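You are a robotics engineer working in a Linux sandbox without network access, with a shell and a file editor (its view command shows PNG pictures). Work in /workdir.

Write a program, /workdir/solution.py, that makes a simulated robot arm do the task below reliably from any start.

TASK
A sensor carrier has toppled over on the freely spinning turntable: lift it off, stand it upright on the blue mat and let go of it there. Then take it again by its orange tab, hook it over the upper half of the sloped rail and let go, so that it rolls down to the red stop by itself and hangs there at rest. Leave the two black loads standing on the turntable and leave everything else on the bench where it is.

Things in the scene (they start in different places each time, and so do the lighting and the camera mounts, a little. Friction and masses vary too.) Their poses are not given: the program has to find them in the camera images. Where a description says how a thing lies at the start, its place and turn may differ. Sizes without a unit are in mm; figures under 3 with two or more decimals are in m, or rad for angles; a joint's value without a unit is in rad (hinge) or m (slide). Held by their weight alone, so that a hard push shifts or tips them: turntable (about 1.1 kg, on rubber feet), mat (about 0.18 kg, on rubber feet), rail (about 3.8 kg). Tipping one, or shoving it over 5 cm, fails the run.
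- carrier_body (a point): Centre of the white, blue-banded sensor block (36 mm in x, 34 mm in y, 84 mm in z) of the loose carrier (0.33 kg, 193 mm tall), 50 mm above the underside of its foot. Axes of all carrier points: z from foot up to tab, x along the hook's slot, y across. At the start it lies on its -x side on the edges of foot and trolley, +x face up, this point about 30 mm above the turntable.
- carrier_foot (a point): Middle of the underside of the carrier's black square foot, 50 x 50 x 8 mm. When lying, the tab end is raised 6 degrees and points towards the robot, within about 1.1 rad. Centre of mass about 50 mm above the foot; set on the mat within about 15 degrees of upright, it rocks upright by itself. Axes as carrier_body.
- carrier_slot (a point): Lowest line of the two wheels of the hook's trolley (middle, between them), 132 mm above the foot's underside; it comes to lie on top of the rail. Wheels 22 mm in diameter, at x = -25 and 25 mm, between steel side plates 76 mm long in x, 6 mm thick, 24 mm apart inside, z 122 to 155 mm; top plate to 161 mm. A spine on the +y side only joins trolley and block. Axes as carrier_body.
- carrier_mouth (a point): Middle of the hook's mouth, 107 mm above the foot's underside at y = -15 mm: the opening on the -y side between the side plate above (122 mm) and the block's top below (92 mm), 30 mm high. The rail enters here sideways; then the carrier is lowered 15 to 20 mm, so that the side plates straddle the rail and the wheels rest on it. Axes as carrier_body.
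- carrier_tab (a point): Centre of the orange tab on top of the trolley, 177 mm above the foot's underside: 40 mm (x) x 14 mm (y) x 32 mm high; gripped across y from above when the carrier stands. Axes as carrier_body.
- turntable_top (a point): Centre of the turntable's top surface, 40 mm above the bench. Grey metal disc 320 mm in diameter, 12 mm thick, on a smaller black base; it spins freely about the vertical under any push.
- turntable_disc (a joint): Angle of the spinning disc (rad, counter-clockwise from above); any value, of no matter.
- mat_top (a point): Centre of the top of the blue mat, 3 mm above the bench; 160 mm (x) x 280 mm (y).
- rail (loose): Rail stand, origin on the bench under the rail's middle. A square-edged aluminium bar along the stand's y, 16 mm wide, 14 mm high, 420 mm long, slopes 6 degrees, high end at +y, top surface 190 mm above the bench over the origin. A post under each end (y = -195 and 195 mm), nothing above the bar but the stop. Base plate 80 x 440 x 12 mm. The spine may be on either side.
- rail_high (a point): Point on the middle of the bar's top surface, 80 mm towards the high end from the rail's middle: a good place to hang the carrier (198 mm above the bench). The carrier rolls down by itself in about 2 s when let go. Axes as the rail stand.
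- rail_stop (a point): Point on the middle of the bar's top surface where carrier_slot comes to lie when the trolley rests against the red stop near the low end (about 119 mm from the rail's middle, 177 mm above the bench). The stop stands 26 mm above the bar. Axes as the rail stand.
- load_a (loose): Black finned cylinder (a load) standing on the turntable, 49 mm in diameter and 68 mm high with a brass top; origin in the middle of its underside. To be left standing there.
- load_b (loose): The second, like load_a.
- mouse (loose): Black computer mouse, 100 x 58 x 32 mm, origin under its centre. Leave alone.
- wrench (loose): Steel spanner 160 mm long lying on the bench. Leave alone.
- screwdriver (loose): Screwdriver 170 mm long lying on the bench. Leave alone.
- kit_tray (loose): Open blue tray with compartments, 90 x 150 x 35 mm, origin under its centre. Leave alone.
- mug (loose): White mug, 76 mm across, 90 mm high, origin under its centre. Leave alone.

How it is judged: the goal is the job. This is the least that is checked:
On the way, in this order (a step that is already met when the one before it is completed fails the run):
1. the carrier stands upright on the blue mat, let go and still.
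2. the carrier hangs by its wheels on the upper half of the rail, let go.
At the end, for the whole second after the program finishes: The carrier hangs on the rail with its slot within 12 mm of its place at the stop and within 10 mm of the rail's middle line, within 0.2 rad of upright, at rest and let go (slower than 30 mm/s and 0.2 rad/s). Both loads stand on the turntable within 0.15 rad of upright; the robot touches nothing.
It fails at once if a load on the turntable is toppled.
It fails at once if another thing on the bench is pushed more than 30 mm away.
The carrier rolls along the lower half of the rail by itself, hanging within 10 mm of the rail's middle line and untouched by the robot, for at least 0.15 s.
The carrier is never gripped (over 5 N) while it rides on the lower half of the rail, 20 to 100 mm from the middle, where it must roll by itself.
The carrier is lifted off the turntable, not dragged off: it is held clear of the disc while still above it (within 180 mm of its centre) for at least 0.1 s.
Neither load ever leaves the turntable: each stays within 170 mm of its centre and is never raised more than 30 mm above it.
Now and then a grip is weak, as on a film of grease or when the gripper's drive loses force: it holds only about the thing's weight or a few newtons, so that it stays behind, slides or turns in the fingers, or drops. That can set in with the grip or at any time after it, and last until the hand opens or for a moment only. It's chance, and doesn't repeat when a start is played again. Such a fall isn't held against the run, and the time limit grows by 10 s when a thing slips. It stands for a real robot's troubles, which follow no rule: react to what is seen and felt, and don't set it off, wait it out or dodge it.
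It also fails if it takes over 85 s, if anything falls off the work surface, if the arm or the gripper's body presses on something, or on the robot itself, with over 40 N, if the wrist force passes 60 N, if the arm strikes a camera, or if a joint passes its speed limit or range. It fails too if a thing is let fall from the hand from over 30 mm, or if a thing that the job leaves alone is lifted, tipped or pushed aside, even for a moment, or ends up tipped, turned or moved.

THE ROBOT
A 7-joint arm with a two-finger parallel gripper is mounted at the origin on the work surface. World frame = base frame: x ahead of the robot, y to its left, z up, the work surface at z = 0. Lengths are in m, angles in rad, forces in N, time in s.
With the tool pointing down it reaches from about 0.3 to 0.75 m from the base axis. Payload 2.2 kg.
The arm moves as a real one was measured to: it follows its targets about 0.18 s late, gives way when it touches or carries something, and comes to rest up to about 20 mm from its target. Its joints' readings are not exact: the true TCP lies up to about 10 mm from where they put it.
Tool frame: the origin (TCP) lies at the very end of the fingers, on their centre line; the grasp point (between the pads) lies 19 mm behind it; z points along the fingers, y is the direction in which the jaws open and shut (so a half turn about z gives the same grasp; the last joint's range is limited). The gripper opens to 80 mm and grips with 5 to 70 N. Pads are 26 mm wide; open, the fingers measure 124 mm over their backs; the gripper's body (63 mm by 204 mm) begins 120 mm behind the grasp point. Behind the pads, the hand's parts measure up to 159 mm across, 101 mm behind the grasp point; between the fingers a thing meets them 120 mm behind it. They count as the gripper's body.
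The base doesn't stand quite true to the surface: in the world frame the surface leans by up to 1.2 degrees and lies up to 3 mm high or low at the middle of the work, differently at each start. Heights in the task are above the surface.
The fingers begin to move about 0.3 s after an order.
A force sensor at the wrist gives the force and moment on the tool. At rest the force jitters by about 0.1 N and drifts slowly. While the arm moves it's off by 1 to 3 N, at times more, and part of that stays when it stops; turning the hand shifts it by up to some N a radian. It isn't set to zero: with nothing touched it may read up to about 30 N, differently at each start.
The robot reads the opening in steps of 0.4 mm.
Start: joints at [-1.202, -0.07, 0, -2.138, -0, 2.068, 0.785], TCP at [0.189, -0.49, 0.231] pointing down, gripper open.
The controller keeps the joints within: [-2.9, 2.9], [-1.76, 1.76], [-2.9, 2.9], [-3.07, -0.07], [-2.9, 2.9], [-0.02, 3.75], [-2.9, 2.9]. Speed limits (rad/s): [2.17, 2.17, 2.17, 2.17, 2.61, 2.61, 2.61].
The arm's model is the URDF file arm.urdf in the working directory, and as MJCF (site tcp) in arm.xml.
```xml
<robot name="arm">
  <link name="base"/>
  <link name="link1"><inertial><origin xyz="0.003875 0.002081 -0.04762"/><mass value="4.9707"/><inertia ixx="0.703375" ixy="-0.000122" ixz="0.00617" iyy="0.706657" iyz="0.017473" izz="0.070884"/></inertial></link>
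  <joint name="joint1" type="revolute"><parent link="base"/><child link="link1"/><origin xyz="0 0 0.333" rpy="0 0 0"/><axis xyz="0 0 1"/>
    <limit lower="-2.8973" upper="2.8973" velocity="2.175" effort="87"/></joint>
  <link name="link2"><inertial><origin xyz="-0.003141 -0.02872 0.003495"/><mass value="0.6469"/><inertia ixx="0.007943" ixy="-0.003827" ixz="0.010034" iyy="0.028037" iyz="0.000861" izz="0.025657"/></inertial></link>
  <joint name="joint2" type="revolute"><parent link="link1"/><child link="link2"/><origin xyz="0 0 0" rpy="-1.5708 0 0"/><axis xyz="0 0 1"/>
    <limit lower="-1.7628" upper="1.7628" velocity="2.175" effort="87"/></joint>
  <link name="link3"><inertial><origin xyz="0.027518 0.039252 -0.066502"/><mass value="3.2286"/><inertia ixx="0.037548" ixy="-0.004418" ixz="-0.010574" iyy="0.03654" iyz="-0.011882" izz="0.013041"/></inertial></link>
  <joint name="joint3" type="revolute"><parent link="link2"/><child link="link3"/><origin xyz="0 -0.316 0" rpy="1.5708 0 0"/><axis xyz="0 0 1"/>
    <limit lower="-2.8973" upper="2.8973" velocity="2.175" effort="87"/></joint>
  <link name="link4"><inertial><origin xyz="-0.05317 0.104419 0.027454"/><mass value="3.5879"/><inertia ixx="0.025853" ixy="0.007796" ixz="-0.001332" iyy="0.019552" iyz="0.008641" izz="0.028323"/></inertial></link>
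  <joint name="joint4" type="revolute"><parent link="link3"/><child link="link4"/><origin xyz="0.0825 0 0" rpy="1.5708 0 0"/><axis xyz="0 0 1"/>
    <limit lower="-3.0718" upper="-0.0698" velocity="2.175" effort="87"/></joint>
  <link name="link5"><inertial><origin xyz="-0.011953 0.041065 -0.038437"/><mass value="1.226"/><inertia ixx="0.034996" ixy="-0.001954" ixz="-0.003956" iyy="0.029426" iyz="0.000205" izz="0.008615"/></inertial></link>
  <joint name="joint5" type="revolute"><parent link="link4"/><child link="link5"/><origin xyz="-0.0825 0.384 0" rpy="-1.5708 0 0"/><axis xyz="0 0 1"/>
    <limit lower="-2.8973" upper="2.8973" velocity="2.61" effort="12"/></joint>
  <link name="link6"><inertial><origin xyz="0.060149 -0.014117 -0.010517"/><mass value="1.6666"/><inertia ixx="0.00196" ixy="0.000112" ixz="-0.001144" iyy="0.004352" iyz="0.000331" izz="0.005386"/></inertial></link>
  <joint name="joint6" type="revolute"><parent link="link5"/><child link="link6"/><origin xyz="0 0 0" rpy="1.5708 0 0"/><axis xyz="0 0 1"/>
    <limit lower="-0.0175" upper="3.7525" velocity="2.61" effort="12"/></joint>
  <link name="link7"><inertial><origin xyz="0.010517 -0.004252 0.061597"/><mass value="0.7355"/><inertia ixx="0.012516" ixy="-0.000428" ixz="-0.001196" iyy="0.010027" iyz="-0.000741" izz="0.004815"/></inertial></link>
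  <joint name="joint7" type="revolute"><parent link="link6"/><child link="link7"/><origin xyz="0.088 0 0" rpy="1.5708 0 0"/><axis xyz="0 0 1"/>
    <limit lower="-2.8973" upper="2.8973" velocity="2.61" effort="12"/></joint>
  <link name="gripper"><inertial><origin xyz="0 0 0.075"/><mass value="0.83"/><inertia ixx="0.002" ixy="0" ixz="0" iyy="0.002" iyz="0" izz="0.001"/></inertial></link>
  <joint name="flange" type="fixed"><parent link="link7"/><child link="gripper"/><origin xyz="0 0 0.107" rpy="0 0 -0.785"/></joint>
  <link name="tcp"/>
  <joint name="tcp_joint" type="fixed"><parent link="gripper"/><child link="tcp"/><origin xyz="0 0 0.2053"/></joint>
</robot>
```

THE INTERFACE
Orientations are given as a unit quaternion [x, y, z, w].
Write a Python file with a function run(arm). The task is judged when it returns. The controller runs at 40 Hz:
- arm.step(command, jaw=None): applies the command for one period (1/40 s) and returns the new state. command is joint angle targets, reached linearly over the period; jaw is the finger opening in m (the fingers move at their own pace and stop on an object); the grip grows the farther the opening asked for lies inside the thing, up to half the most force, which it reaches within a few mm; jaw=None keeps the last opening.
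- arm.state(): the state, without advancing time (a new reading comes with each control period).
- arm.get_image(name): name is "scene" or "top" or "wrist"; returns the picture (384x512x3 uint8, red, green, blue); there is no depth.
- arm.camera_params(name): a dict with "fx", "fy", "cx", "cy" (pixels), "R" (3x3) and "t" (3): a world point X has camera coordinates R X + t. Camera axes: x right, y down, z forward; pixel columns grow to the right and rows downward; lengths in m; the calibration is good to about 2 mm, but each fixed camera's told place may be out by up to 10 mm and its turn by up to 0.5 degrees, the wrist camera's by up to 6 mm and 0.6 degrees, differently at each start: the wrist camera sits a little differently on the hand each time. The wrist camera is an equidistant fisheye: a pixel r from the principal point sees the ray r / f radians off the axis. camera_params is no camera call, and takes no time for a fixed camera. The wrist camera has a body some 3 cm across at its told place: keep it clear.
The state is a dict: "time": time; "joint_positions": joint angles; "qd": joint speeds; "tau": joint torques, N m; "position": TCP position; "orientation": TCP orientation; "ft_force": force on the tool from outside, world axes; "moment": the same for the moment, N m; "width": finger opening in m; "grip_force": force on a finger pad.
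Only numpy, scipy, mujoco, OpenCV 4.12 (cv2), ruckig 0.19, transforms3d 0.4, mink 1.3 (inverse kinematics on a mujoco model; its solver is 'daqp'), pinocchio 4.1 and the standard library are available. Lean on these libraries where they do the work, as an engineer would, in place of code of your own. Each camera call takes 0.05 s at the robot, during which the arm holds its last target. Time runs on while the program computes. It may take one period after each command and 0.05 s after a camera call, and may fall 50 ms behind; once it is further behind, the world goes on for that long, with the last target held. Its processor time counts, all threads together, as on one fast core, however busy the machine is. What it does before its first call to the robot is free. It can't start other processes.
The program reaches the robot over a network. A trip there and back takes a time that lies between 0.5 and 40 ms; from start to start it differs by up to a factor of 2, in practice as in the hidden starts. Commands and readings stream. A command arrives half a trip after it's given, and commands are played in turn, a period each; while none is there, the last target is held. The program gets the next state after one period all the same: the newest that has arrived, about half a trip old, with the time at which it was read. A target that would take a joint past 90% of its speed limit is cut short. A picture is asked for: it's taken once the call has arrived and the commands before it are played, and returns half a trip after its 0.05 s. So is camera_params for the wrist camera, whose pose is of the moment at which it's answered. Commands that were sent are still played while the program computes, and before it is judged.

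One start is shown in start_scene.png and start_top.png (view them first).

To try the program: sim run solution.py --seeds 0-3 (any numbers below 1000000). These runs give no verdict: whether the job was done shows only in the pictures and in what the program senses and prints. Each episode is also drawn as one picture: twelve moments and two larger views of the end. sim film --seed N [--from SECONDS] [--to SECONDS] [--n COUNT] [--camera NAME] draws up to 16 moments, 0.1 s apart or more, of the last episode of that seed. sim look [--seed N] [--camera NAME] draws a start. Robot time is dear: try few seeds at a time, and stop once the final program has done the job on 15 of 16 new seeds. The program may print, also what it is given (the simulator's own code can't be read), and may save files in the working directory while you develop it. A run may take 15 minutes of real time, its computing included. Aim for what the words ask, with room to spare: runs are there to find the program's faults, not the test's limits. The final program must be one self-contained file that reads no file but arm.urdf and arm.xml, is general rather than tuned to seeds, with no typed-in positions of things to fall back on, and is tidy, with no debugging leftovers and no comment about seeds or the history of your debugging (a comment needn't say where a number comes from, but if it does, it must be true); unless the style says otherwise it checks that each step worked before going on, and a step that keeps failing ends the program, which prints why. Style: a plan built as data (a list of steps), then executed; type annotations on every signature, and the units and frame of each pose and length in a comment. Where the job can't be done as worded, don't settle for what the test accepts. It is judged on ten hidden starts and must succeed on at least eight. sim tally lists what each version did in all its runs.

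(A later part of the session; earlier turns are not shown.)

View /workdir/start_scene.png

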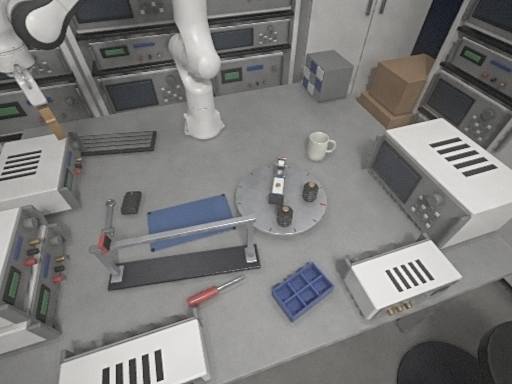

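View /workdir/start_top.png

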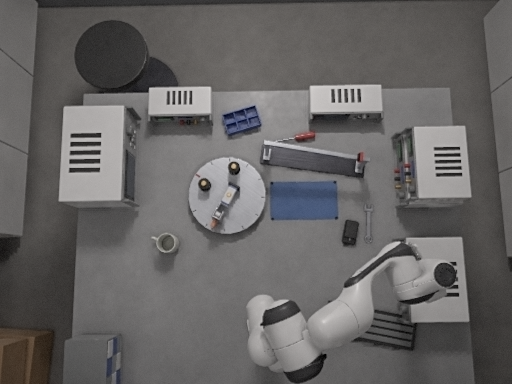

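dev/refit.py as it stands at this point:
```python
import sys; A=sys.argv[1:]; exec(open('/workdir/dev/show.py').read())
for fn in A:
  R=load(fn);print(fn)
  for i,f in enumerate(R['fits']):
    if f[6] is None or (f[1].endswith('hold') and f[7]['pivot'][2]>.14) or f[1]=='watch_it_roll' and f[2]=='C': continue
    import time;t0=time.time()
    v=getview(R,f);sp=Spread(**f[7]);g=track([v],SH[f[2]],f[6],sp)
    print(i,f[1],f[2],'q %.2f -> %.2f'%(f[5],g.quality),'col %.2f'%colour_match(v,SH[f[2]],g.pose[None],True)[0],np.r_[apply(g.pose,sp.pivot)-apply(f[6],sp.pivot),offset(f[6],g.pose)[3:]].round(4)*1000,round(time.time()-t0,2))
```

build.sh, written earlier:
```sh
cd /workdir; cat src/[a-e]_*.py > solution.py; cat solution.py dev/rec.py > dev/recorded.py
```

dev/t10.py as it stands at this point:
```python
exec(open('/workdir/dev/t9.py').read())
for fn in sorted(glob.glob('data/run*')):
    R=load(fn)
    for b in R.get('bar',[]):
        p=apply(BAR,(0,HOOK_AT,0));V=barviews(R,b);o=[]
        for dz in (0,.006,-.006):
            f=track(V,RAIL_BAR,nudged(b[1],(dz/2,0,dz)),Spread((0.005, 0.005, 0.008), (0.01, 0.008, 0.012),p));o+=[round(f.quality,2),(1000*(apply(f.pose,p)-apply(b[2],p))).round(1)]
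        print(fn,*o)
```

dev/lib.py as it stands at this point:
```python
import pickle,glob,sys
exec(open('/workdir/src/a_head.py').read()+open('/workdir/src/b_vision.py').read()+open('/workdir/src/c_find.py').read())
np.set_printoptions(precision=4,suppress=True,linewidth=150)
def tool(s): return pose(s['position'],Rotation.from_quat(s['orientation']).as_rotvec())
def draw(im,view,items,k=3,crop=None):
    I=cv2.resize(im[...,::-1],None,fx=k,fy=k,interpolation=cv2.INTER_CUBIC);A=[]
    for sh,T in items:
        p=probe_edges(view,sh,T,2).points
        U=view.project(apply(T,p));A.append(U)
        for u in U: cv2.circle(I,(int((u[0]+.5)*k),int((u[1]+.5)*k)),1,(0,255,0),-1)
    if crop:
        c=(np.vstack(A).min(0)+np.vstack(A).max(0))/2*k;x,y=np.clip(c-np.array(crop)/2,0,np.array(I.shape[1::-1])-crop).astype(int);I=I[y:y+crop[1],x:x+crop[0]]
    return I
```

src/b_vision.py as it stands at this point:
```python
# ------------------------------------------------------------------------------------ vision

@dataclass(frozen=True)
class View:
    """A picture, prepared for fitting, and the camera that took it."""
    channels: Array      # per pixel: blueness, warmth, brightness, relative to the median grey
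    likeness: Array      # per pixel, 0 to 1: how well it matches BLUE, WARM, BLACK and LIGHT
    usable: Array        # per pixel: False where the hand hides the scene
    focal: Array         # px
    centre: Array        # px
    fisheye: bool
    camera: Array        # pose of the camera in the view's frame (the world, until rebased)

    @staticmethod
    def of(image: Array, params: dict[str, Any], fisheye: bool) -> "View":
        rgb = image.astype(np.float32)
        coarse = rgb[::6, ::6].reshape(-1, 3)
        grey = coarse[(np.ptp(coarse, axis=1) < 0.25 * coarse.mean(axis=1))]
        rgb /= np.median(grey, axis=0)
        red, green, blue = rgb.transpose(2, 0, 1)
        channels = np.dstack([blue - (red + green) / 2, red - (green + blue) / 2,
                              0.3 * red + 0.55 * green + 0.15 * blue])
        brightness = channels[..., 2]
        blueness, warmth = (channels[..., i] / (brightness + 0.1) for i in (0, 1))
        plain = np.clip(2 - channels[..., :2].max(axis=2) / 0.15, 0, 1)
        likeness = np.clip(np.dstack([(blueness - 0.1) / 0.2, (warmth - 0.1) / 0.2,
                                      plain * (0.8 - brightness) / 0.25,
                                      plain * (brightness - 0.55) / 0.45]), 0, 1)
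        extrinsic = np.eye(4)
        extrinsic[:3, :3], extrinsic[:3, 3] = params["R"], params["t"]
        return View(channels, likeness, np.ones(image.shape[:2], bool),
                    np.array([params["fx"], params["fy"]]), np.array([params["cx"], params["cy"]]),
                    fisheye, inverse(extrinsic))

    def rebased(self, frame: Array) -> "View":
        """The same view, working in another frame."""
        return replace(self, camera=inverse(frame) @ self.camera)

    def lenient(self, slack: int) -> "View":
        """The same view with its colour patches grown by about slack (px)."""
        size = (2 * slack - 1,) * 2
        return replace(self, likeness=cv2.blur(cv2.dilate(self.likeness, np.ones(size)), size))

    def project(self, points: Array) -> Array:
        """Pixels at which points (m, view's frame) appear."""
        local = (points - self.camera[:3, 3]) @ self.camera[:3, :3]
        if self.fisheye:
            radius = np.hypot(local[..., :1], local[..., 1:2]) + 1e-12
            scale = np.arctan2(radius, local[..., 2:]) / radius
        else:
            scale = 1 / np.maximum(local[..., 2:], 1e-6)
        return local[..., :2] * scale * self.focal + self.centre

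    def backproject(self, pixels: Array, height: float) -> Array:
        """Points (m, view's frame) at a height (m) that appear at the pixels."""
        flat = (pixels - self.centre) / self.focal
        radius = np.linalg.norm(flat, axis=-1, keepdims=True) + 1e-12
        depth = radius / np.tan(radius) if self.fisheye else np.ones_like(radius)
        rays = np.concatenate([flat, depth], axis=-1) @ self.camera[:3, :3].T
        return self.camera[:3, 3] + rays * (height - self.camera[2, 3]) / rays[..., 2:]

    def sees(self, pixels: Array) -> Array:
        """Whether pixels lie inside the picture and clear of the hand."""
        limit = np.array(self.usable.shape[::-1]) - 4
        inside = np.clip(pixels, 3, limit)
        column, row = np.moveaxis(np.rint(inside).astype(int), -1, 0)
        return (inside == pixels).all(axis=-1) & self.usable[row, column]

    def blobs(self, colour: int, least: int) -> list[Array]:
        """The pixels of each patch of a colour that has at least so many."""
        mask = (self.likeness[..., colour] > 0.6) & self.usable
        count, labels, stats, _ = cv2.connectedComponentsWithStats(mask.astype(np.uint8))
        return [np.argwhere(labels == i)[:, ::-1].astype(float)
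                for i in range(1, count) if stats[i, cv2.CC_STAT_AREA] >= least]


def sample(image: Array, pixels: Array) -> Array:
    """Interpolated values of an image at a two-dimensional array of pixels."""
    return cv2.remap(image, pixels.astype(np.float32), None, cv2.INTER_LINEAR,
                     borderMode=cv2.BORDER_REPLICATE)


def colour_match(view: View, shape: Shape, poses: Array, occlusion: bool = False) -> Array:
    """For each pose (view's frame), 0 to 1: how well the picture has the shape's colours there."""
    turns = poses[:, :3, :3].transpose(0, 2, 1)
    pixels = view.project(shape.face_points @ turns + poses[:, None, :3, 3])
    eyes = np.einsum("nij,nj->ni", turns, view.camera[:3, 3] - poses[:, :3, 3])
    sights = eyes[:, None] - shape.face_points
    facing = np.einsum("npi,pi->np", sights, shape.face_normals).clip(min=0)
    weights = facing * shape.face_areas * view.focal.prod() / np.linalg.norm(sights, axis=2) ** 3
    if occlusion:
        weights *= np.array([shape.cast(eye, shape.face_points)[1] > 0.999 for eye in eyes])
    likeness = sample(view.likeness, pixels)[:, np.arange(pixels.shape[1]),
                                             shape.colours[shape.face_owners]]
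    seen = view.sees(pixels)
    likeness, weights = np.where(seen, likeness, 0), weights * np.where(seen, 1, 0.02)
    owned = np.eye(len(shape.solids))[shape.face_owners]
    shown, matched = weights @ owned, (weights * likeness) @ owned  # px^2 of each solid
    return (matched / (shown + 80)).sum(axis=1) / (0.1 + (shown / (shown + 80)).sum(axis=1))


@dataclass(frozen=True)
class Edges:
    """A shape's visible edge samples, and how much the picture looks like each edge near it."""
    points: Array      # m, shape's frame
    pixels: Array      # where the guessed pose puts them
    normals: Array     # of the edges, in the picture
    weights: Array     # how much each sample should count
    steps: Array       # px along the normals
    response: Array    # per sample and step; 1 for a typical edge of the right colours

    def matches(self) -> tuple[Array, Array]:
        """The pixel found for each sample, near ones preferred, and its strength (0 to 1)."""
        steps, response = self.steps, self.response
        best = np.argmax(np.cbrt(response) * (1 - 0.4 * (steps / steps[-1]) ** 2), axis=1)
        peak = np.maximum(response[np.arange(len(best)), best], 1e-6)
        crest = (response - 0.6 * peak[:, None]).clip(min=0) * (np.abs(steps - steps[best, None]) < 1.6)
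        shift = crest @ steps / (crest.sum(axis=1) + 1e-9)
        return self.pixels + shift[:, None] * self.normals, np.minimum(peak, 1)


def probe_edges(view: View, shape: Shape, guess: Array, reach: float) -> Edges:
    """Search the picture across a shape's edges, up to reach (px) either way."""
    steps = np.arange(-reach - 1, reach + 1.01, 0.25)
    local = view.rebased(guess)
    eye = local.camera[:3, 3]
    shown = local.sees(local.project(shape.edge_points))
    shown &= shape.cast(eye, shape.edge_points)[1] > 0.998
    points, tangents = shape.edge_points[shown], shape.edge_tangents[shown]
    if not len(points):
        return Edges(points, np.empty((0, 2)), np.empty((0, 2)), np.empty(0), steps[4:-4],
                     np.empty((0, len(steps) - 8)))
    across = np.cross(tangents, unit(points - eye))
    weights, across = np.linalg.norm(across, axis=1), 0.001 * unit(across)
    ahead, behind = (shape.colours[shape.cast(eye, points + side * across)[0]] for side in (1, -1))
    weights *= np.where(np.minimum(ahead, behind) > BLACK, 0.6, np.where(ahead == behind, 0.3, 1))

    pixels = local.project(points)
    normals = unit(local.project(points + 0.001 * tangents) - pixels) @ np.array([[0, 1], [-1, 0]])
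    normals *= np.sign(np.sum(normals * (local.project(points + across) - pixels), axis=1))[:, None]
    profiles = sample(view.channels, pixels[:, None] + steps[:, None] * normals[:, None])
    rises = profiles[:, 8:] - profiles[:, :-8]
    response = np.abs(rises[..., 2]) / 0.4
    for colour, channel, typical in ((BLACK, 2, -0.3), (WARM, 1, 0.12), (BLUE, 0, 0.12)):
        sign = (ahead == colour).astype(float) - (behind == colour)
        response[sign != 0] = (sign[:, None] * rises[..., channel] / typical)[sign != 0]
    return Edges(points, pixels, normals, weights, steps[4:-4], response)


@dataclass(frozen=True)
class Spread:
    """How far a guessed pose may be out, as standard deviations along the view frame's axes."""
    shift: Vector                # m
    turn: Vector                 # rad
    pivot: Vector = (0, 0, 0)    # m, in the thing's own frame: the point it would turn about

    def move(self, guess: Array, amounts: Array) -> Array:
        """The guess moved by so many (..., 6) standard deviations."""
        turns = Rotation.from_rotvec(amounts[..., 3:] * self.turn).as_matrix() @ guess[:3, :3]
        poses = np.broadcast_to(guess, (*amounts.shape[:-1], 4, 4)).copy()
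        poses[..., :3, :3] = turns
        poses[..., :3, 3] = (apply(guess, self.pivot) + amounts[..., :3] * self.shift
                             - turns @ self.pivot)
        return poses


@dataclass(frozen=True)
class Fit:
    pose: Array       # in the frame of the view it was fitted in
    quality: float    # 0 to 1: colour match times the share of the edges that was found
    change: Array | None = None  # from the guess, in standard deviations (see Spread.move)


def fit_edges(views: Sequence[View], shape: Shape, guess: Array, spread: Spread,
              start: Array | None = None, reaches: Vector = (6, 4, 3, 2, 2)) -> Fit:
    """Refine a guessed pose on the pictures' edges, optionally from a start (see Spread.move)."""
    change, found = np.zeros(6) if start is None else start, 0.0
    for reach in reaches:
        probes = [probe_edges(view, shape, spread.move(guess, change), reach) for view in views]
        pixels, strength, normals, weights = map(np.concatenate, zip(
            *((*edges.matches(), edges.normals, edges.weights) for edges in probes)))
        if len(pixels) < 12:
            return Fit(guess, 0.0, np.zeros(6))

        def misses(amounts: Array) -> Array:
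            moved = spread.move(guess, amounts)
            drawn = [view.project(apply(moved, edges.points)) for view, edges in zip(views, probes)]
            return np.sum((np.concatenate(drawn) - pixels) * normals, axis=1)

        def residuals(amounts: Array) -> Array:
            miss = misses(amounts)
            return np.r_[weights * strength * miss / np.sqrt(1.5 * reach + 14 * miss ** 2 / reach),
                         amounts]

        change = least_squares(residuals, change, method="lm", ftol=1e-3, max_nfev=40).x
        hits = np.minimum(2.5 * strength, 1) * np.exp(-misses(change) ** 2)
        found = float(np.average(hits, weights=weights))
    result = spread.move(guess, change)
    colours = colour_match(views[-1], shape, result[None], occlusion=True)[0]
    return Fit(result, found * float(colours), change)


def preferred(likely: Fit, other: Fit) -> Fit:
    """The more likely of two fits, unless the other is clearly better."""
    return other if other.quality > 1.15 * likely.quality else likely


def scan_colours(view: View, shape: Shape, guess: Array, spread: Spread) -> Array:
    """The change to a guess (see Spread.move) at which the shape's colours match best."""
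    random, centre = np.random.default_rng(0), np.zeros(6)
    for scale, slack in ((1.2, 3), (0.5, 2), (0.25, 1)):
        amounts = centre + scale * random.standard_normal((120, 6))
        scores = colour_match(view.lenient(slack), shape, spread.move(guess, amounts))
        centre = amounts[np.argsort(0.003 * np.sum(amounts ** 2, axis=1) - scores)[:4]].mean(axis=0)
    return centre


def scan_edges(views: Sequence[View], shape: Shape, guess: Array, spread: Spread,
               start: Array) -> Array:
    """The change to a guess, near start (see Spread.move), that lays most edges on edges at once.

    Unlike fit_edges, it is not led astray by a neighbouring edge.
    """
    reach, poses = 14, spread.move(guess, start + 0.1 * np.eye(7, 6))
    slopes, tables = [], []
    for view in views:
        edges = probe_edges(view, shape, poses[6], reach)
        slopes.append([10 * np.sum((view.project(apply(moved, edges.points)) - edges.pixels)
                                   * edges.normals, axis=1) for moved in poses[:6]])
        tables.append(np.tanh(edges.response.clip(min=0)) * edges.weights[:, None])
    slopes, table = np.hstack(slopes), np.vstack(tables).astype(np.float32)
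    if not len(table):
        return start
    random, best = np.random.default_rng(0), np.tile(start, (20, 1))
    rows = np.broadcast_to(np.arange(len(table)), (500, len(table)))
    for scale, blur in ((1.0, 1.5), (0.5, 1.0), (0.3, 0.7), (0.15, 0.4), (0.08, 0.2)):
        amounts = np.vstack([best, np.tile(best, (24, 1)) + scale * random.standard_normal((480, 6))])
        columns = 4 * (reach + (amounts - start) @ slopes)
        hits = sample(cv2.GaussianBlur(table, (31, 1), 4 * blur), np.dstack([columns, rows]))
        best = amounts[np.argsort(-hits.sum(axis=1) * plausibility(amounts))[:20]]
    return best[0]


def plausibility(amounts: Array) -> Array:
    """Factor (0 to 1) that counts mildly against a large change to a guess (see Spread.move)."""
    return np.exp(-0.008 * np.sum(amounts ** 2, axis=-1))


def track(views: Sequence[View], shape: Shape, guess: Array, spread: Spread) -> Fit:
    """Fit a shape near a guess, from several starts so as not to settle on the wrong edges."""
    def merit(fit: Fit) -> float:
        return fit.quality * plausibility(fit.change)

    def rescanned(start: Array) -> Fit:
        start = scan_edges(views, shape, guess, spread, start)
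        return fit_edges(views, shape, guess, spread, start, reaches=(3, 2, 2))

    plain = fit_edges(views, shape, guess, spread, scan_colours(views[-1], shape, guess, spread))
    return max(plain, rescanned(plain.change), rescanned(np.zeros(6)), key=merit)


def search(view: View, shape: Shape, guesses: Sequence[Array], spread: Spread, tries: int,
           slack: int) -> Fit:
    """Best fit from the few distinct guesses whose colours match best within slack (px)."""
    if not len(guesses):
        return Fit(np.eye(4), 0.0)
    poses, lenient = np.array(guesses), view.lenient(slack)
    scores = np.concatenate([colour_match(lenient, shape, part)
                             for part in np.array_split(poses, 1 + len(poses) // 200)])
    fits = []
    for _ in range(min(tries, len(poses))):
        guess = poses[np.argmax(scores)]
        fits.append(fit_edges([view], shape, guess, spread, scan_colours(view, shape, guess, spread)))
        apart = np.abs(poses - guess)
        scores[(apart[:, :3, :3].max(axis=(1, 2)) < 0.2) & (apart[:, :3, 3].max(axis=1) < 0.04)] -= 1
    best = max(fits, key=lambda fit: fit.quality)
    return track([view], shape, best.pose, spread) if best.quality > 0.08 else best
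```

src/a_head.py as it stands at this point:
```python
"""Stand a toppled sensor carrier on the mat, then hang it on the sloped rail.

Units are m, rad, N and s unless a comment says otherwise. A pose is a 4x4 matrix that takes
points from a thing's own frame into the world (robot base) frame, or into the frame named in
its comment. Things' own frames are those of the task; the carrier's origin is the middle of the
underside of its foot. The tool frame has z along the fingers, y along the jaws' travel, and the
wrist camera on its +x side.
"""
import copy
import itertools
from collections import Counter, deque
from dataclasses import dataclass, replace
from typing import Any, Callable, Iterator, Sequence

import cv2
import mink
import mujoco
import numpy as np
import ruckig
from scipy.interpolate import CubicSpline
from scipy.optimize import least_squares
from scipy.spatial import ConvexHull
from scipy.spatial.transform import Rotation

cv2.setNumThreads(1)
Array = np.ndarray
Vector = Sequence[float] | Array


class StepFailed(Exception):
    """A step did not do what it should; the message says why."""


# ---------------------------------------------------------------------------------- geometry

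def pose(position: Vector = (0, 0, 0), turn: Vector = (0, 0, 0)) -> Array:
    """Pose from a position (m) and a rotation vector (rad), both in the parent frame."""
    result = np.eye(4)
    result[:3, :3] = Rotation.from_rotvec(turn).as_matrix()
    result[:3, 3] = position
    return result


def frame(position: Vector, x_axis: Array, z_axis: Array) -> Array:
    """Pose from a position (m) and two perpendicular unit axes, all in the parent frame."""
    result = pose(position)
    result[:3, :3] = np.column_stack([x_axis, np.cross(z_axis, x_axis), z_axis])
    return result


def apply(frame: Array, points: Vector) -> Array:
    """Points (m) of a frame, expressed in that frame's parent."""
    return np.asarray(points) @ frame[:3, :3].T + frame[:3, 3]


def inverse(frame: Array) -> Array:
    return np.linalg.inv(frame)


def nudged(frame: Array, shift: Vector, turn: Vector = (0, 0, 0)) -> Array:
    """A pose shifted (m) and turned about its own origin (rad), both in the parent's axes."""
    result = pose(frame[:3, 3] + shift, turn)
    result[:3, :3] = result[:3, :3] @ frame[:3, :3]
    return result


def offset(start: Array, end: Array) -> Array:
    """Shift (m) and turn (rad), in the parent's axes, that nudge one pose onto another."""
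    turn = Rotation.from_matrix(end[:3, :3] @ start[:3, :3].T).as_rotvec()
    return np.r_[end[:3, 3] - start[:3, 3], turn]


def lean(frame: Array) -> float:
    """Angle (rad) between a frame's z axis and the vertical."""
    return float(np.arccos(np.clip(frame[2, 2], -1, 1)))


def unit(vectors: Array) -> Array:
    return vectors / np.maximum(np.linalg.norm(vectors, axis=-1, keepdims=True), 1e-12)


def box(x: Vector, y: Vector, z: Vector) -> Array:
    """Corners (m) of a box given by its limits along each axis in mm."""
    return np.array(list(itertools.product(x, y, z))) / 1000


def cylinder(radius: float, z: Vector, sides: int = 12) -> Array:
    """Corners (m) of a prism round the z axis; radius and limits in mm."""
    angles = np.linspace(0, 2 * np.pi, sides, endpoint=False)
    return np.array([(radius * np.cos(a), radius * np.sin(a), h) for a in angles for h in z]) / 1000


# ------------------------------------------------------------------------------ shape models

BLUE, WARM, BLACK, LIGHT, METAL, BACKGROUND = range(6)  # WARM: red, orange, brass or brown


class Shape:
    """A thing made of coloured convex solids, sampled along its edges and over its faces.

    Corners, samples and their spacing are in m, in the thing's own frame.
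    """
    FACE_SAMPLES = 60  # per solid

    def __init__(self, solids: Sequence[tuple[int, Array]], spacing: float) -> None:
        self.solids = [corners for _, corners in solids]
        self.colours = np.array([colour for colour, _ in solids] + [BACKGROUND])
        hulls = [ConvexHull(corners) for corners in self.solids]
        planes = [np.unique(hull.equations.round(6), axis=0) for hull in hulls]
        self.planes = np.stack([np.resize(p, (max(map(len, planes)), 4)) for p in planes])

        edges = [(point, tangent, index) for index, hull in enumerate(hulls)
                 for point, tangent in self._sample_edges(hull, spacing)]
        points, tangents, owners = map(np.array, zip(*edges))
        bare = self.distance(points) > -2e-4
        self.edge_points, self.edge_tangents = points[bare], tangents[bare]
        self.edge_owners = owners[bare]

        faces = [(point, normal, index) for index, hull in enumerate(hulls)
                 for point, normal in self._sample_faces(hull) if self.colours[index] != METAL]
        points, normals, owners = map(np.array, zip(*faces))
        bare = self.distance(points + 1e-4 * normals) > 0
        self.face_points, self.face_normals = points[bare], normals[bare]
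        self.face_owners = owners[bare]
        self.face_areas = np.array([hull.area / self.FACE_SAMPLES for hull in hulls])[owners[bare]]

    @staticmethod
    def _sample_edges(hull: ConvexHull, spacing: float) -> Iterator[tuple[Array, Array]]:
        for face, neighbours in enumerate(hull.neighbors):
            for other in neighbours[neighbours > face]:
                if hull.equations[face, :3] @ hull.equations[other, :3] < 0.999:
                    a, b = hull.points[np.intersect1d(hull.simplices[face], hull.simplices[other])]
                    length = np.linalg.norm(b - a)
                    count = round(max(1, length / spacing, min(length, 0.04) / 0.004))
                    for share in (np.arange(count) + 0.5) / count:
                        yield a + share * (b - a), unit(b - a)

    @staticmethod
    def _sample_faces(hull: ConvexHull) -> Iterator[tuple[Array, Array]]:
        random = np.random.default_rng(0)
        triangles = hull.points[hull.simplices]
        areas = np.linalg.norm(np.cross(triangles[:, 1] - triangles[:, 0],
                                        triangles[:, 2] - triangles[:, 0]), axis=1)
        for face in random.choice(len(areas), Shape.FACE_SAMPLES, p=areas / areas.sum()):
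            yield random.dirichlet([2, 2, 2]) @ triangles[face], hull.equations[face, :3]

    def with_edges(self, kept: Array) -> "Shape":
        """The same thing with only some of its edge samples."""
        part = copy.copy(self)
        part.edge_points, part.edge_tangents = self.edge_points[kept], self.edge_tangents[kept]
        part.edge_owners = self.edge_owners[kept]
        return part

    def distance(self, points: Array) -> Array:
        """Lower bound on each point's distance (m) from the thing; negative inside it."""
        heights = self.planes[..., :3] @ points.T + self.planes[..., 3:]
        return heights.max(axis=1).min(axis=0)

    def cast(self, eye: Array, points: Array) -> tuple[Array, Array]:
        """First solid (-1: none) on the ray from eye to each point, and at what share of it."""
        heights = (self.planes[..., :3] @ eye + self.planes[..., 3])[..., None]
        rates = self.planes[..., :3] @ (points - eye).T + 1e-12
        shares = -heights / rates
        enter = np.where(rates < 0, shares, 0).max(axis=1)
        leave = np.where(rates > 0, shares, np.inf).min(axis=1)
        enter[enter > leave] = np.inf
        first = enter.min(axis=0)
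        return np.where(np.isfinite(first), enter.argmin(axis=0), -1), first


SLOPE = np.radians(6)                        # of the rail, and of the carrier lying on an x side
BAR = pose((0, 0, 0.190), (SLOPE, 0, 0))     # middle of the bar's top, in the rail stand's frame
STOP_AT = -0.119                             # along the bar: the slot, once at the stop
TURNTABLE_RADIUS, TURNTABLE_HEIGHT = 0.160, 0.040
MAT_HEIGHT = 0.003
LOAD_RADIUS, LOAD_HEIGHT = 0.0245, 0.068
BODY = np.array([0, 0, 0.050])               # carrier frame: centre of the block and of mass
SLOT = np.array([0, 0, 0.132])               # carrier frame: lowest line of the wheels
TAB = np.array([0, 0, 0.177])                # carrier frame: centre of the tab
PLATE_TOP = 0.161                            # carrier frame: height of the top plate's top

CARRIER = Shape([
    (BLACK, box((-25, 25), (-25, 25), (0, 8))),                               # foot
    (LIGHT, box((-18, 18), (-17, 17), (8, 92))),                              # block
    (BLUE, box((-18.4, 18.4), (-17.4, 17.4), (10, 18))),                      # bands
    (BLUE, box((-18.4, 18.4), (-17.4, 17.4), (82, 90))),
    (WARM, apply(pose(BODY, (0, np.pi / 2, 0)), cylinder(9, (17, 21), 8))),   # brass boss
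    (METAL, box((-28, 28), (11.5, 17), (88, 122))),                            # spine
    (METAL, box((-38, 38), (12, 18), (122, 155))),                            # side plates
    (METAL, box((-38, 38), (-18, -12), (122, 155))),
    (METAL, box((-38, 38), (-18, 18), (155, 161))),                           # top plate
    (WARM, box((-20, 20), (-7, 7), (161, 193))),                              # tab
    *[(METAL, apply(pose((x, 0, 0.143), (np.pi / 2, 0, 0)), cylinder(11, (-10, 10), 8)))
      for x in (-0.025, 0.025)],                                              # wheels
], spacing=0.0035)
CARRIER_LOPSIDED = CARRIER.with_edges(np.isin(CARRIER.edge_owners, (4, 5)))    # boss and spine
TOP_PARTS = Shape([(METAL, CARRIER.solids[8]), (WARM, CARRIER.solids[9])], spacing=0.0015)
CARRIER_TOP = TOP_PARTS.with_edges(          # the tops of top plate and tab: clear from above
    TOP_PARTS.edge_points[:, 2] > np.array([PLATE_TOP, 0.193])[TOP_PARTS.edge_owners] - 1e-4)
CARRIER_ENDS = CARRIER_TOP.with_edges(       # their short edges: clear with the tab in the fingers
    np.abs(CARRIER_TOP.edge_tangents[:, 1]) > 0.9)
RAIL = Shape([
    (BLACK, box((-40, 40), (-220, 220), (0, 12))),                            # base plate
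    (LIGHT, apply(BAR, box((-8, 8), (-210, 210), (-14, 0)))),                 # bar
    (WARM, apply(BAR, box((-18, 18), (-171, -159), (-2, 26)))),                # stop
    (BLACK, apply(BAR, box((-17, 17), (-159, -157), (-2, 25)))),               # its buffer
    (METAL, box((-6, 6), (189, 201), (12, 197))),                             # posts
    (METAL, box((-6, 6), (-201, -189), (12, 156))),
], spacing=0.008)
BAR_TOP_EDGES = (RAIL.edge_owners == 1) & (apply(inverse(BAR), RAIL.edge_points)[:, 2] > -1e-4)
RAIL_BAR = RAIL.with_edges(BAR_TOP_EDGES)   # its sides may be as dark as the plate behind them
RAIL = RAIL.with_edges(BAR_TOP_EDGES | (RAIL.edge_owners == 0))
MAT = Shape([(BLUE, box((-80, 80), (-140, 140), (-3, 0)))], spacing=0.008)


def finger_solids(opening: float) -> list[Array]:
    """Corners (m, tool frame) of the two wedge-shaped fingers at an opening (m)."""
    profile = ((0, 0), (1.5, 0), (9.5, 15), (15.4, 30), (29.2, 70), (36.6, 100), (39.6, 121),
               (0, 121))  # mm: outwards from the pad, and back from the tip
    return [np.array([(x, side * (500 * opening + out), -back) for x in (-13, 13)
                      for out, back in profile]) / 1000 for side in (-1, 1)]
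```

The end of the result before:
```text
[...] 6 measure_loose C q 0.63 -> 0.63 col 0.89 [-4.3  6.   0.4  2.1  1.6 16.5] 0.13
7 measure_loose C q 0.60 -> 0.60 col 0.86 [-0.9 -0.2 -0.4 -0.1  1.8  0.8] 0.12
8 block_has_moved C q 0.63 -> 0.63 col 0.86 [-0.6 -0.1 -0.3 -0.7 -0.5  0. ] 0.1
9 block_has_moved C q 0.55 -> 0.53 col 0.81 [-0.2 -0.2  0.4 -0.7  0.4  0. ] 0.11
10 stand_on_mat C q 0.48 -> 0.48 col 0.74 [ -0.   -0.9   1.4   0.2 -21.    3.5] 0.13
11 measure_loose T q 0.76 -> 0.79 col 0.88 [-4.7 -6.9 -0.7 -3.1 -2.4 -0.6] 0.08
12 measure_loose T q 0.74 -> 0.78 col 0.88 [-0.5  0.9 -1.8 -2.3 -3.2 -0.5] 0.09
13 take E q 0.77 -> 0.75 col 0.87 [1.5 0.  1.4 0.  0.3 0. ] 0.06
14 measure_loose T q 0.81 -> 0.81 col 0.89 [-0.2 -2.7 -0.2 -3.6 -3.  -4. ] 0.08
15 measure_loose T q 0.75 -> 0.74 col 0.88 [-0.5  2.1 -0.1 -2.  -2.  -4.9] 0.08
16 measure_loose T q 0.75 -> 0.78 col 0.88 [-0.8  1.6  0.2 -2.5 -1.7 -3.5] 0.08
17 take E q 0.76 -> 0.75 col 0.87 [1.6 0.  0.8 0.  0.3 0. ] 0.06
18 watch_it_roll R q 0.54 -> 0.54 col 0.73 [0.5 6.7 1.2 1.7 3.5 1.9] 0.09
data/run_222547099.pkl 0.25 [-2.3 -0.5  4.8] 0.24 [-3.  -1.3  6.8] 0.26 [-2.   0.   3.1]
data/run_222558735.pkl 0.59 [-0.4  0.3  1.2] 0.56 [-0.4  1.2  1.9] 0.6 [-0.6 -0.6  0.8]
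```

```bash
cd /workdir; cat > dev/t11.py <<'E'
exec(open('/workdir/dev/t9.py').read())
out=[]
for fn in sys.argv[1:]:
    R=load(fn);b=R['bar'][0];V=barviews(R,b);p=apply(BAR,(0,HOOK_AT,0));row=[]
    for v in V:
        e=probe_edges(v,RAIL_BAR,b[2],10);k=np.abs(e.points[:,0])>.0079;o=np.lexsort((e.points[k,1],e.points[k,0]>0))
        n=e.normals[k][o];n=n*np.sign(n[:,:1]);px=e.pixels[k][o]
        prof=sample(v.channels,px[:,None]+e.steps[:,None]*n[:,None])[...,2]
        r=e.response[k][o];r=np.where(e.normals[k][o][:,:1]>0,r,r[:,::-1])
        I=np.hstack([np.clip(prof*150,0,255),np.clip(r*150,0,255)]).astype(np.uint8);I=cv2.cvtColor(cv2.resize(I,(810,450),interpolation=0),8);I[:,202]=(0,255,0);I[:,607]=(0,255,0);row.append(I)
        print(apply(inverse(b[2]@BAR),v.camera[:3,3]))
    out.append(np.hstack(row))
    for dz in range(-12,13,3):
        f=track(V,RAIL_BAR,nudged(b[2],(0,0,dz/1000)),Spread((.004,.003,.0001),(.01,.008,.012),p));print(dz,round(f.quality,3),f.change.round(1))
cv2.imwrite('m.png',np.vstack(out))
E
python dev/t11.py data/run_222547099.pkl data/run_222558735.pkl
```

View /workdir/m.png

```text
[-0.126  0.151  0.237]
[-0.05   0.152  0.239]
-12 0.461 [ 1.3  0.2  0.  -0.   0.  -0.1]
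-9 0.454 [ 1.   0.2  0.  -0.   0.  -0.1]
-6 0.383 [ 0.7  0.1  0.  -0.1  0.   0. ]
-3 0.325 [ 0.4  0.1  0.  -0.1 -0.   0.1]
0 0.304 [ 0.   0.  -0.  -0.1 -0.   0.1]
3 0.272 [-0.3  0.  -0.  -0.1 -0.   0.2]
6 0.244 [-0.7 -0.2 -0.  -0.1 -0.   0.2]
9 0.237 [-1.  -0.2 -0.  -0.1 -0.   0.2]
12 0.214 [-1.4 -0.2 -0.  -0.1 -0.   0.2]
[-0.127  0.147  0.242]
[-0.051  0.146  0.243]
-12 0.34 [ 1.5 -0.3  0.   0.1 -0.  -0.1]
-9 0.41 [ 1.1 -0.2  0.   0.   0.  -0.1]
-6 0.436 [ 0.8 -0.2  0.   0.   0.  -0. ]
-3 0.476 [ 0.2 -0.1  0.   0.1 -0.   0.1]
0 0.601 [ 0.  -0.   0.  -0.   0.   0.1]
3 0.537 [-0.3  0.1 -0.  -0.   0.   0. ]
6 0.465 [-0.7  0.2 -0.  -0.   0.   0. ]
9 0.434 [-1.   0.2 -0.  -0.   0.   0. ]
12 0.303 [-1.3  0.3 -0.  -0.1 -0.   0.1]
```

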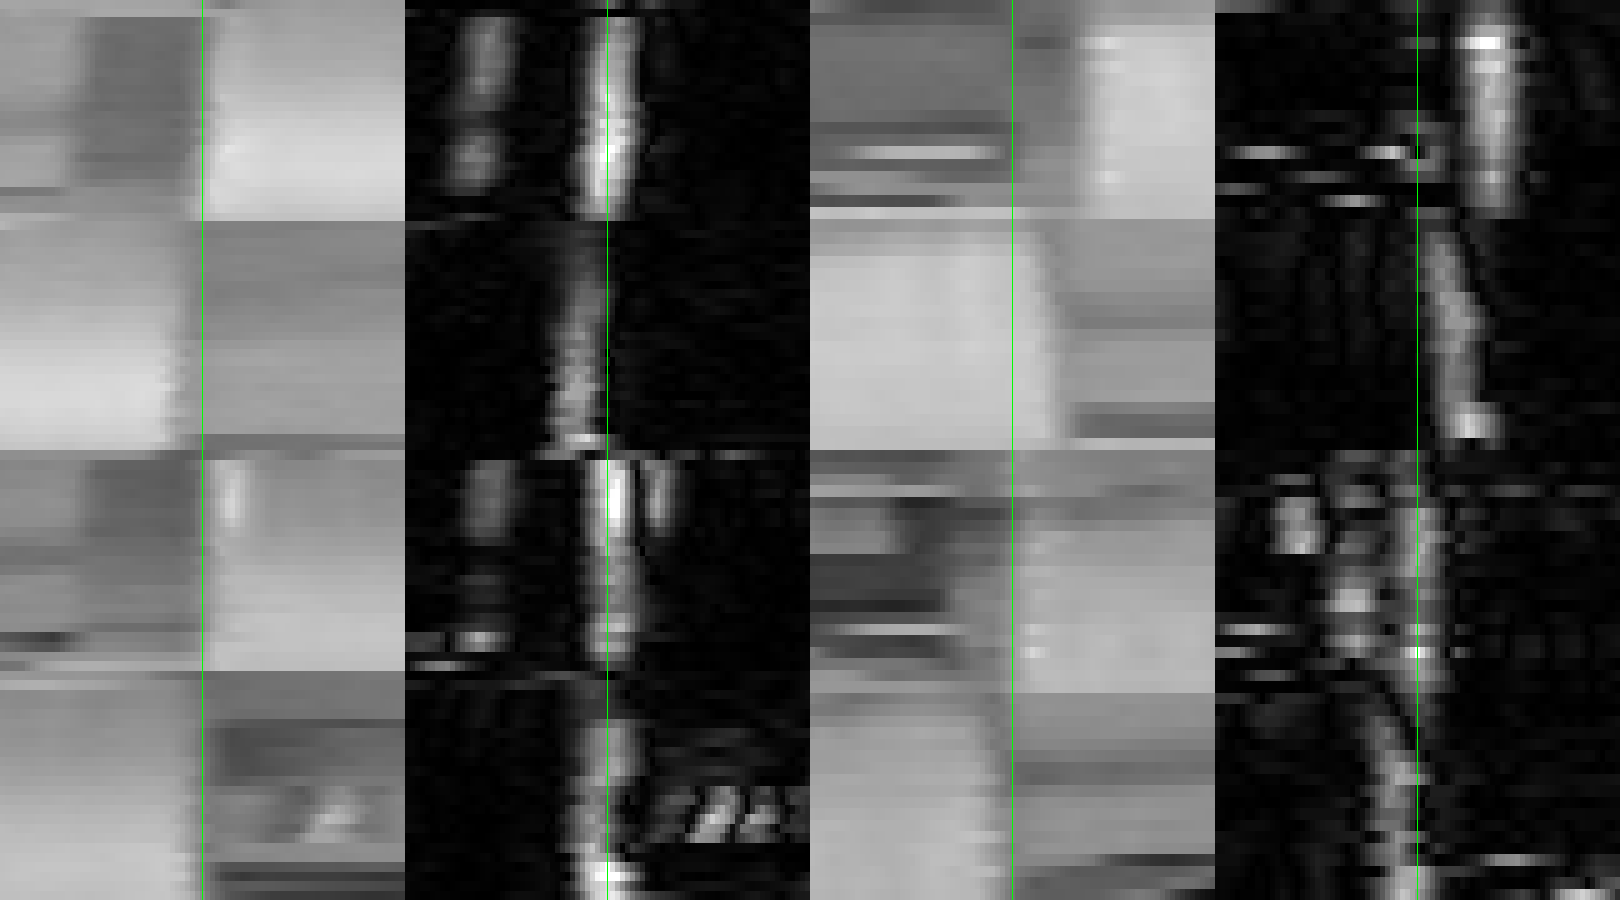

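```bash
cd /workdir; python - <<'E'
exec(open('dev/ed.py').read())
sub('src/b_vision.py',('''    for scale, blur in ((1.0, 1.5), (0.5, 1.0), (0.3, 0.7), (0.15, 0.4), (0.08, 0.2)):
        amounts = np.vstack([best, np.tile(best, (24, 1)) + scale * random.standard_normal((480, 6))])
''','''    for stride, blur in ((8, 1.5), (4, 1.0), (2.5, 0.7), (1.2, 0.4), (0.6, 0.2)):  # px
        scatter = np.linalg.inv(np.eye(6) + 3 * slopes @ slopes.T / (len(table) * stride ** 2))
        hops = random.multivariate_normal(np.zeros(6), scatter, 480)  # longest where they show least
        amounts = np.vstack([best, np.tile(best, (24, 1)) + hops])
'''),("plain * (0.8 - brightness) / 0.25","plain * (0.92 - brightness) / 0.3"))
sub('src/a_head.py',("box((-8, 8), (-210, 210), (-14, 0))","box((-7.7, 7.7), (-210, 210), (-14, 0))"),("# bar\n","# bar, less its bevel\n"))
between('src/a_head.py','BAR_TOP_EDGES =','MAT = Shape','''RAIL = RAIL.with_edges(                      # the bar's sides may be as dark as the plate behind
    (RAIL.edge_owners == 0)
    | (RAIL.edge_owners == 1) & (apply(inverse(BAR), RAIL.edge_points)[:, 2] > -1e-4))
RAIL_BAR = Shape([(LIGHT, RAIL.solids[1])], spacing=0.005)
RAIL_BAR = RAIL_BAR.with_edges(apply(inverse(BAR), RAIL_BAR.edge_points)[:, 2] > -1e-4)
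''')
sub('src/e_job.py',("Spread((0.005, 0.005, 0.008), (0.01, 0.008, 0.012)","Spread((0.007, 0.007, 0.012), (0.01, 0.008, 0.012)"))
sub('dev/t10.py',("(0.005, 0.005, 0.008)","(0.007,0.007,0.012)"))
E
sh build.sh; python dev/t10.py;  python dev/refit.py data/run_222568091.pkl data/run_222547099.pkl data/run_222221648.pkl | cut -c1-110
```

```text
data/run_222547099.pkl 0.72 [ 4.1  1.  -9.2] 0.71 [ 4.1  0.5 -9. ] 0.72 [ 4.   1.5 -9.3]
data/run_222558735.pkl 0.73 [0.7 6.  1.9] 0.73 [0.7 6.1 2. ] 0.73 [0.7 5.9 1.8]
data/run_222568091.pkl
3 survey R q 0.52 -> 0.58 col 0.83 [ 1.   2.   0.9 -0.3  6.8  0.9] 0.1
6 measure_loose C q 0.56 -> 0.56 col 0.81 [ -4.8   7.   -0.3 -10.2   8.9  22.1] 0.13
7 measure_loose C q 0.59 -> 0.58 col 0.88 [-0.5 -0.2  0.  -4.8  1.6  1. ] 0.12
8 block_has_moved C q 0.63 -> 0.63 col 0.88 [-1.  -0.3 -0.3  0.  -2.8 -2.8] 0.09
9 block_has_moved C q 0.49 -> 0.49 col 0.75 [ 0.4 -0.2 -0.3 -0.2  0.5 -1.7] 0.09
10 stand_on_mat C q 0.48 -> 0.48 col 0.74 [ 2.6 -0.9  1.4  0.7  1.   1.2] 0.13
11 measure_loose T q 0.65 -> 0.76 col 0.86 [-5.9 -5.3 -1.  -1.5  9.5 -8.9] 0.08
12 measure_loose T q 0.59 -> 0.74 col 0.84 [ 0.   6.  -1.3  0.3  6.3  2.3] 0.08
13 take E q 0.05 -> 0.66 col 0.81 [ 6.9 -0.   0.6 -0.   0.2  0. ] 0.06
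14 measure_loose T q 0.54 -> 0.73 col 0.85 [-0.   4.2 -0.5 -2.   8.2 -3.6] 0.08
15 measure_loose T q 0.56 -> 0.65 col 0.84 [-1.6  5.7  0.2 -4.3  5.5 -5.8] 0.1
16 measure_loose T q 0.53 -> 0.68 col 0.82 [-0.   4.6 -0.9  0.3  6.1 -8.6] 0.08
17 take E q 0.04 -> 0.70 col 0.80 [ 6.8 -0.   0.6 -0.   0.3  0. ] 0.06
18 measure_loose T q 0.55 -> 0.73 col 0.85 [ 0.5  3.9  0.1 -1.6  7.  -6.5] 0.08
19 measure_loose T q 0.54 -> 0.65 col 0.84 [ -1.8   5.8   0.4  -4.6   5.5 -12.2] 0.1
20 measure_loose T q 0.56 -> 0.72 col 0.83 [-0.1  4.7 -1.5  1.   6.1 -5.4] 0.08
21 take E q 0.03 -> 0.68 col 0.81 [ 6.1 -0.   1.2 -0.   0.1  0. ] 0.06
22 measure_loose T q 0.56 -> 0.73 col 0.84 [ 0.1  3.1  0.  -1.5  7.2 -7.4] 0.09
23 measure_loose T q 0.54 -> 0.66 col 0.83 [ -1.4   5.1  -0.6  -1.4   5.4 -14.6] 0.09
24 measure_loose T q 0.56 -> 0.72 col 0.82 [ -0.1   4.5  -2.    0.7   6.5 -11.2] 0.08
25 take E q 0.03 -> 0.71 col 0.81 [ 6.2 -0.   0.9 -0.   0.1  0. ] 0.06
data/run_222547099.pkl
3 survey R q 0.29 -> 0.37 col 0.57 [ 0.8 -0.8  0.1 -0.1 -0.1 -1. ] 0.1
6 measure_loose C q 0.57 -> 0.59 col 0.84 [-7.4  8.4 -2.8 10.6  9.2 14.2] 0.13
7 measure_loose C q 0.51 -> 0.53 col 0.82 [-0.2  0.3 -0.3  4.9  0.1 -8.6] 0.12
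8 block_has_moved C q 0.53 -> 0.55 col 0.83 [-0.   0.  -0.2  0.7  2.7  0.2] 0.09
9 block_has_moved C q 0.57 -> 0.57 col 0.85 [ 0.4 -0.1 -0.  -0.2  2.2  1.1] 0.1
10 stand_on_mat C q 0.51 -> 0.52 col 0.76 [  4.3  -1.6   1.3   1.8   8.  -19.4] 0.12
11 measure_loose T q 0.70 -> 0.68 col 0.87 [ -6.2  -6.4  -2.2  -3.7   1.2 -21.3] 0.09
12 measure_loose T q 0.71 -> 0.67 col 0.87 [ 0.2  1.4 -2.2 -2.5  1.6  4.5] 0.09
13 take E q 0.75 -> 0.73 col 0.84 [ 1.5  0.   1.9  0.  -0.1 -0. ] 0.06
14 watch_it_roll R q 0.28 -> 0.34 col 0.54 [-1.3  0.4 -0.1  0.1 -0.2 -1.7] 0.1
data/run_222221648.pkl
3 survey R q 0.45 -> 0.63 col 0.89 [-0.3 -3.   0.5 -0.1 16.3 -6.4] 0.1
6 take C q 0.62 -> 0.60 col 0.86 [ -5.8   9.    2.   -2.9 -10.8  -1.1] 0.15
7 take C q 0.57 -> 0.56 col 0.85 [-0.4  0.7 -0.6  2.9  0.8  6.2] 0.13
8 measure_hold C q 0.53 -> 0.53 col 0.85 [-1.4 -0.1 -0.4 -0.1 -1.4 -0.1] 0.1
9 measure_hold C q 0.53 -> 0.53 col 0.85 [-1.3 -0.1 -0.5 -0.1 -3.7 -0. ] 0.11
10 measure_hold C q 0.45 -> 0.45 col 0.75 [-0.1 -0.2  0.1  0.1 -0.5 -0.2] 0.1
11 measure_hold C q 0.45 -> 0.45 col 0.75 [  0.4  -0.2  -1.8  -0.  -38.4  -0.2] 0.1
12 stand_on_mat C q 0.46 -> 0.46 col 0.75 [  0.3  -1.5   1.   -6.3 -17.1   7.6] 0.13
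13 take C q 0.51 -> 0.55 col 0.79 [ -6.5  -5.7  -2.3 -18.8   5.4 -10.5] 0.11
14 take C q 0.37 -> 0.43 col 0.66 [ 0.1  0.7 -2.1 -2.7 -2.3  3.4] 0.1
20 measure_at_rail R q 0.55 -> 0.39 col 0.75 [ 1.3  2.1  0.2  0.5 -1.4  6.2] 0.09
21 watch_it_roll R q 0.44 -> 0.50 col 0.71 [ 2.2  7.3  0.3 -0.4  7.4 -3.4] 0.1
```

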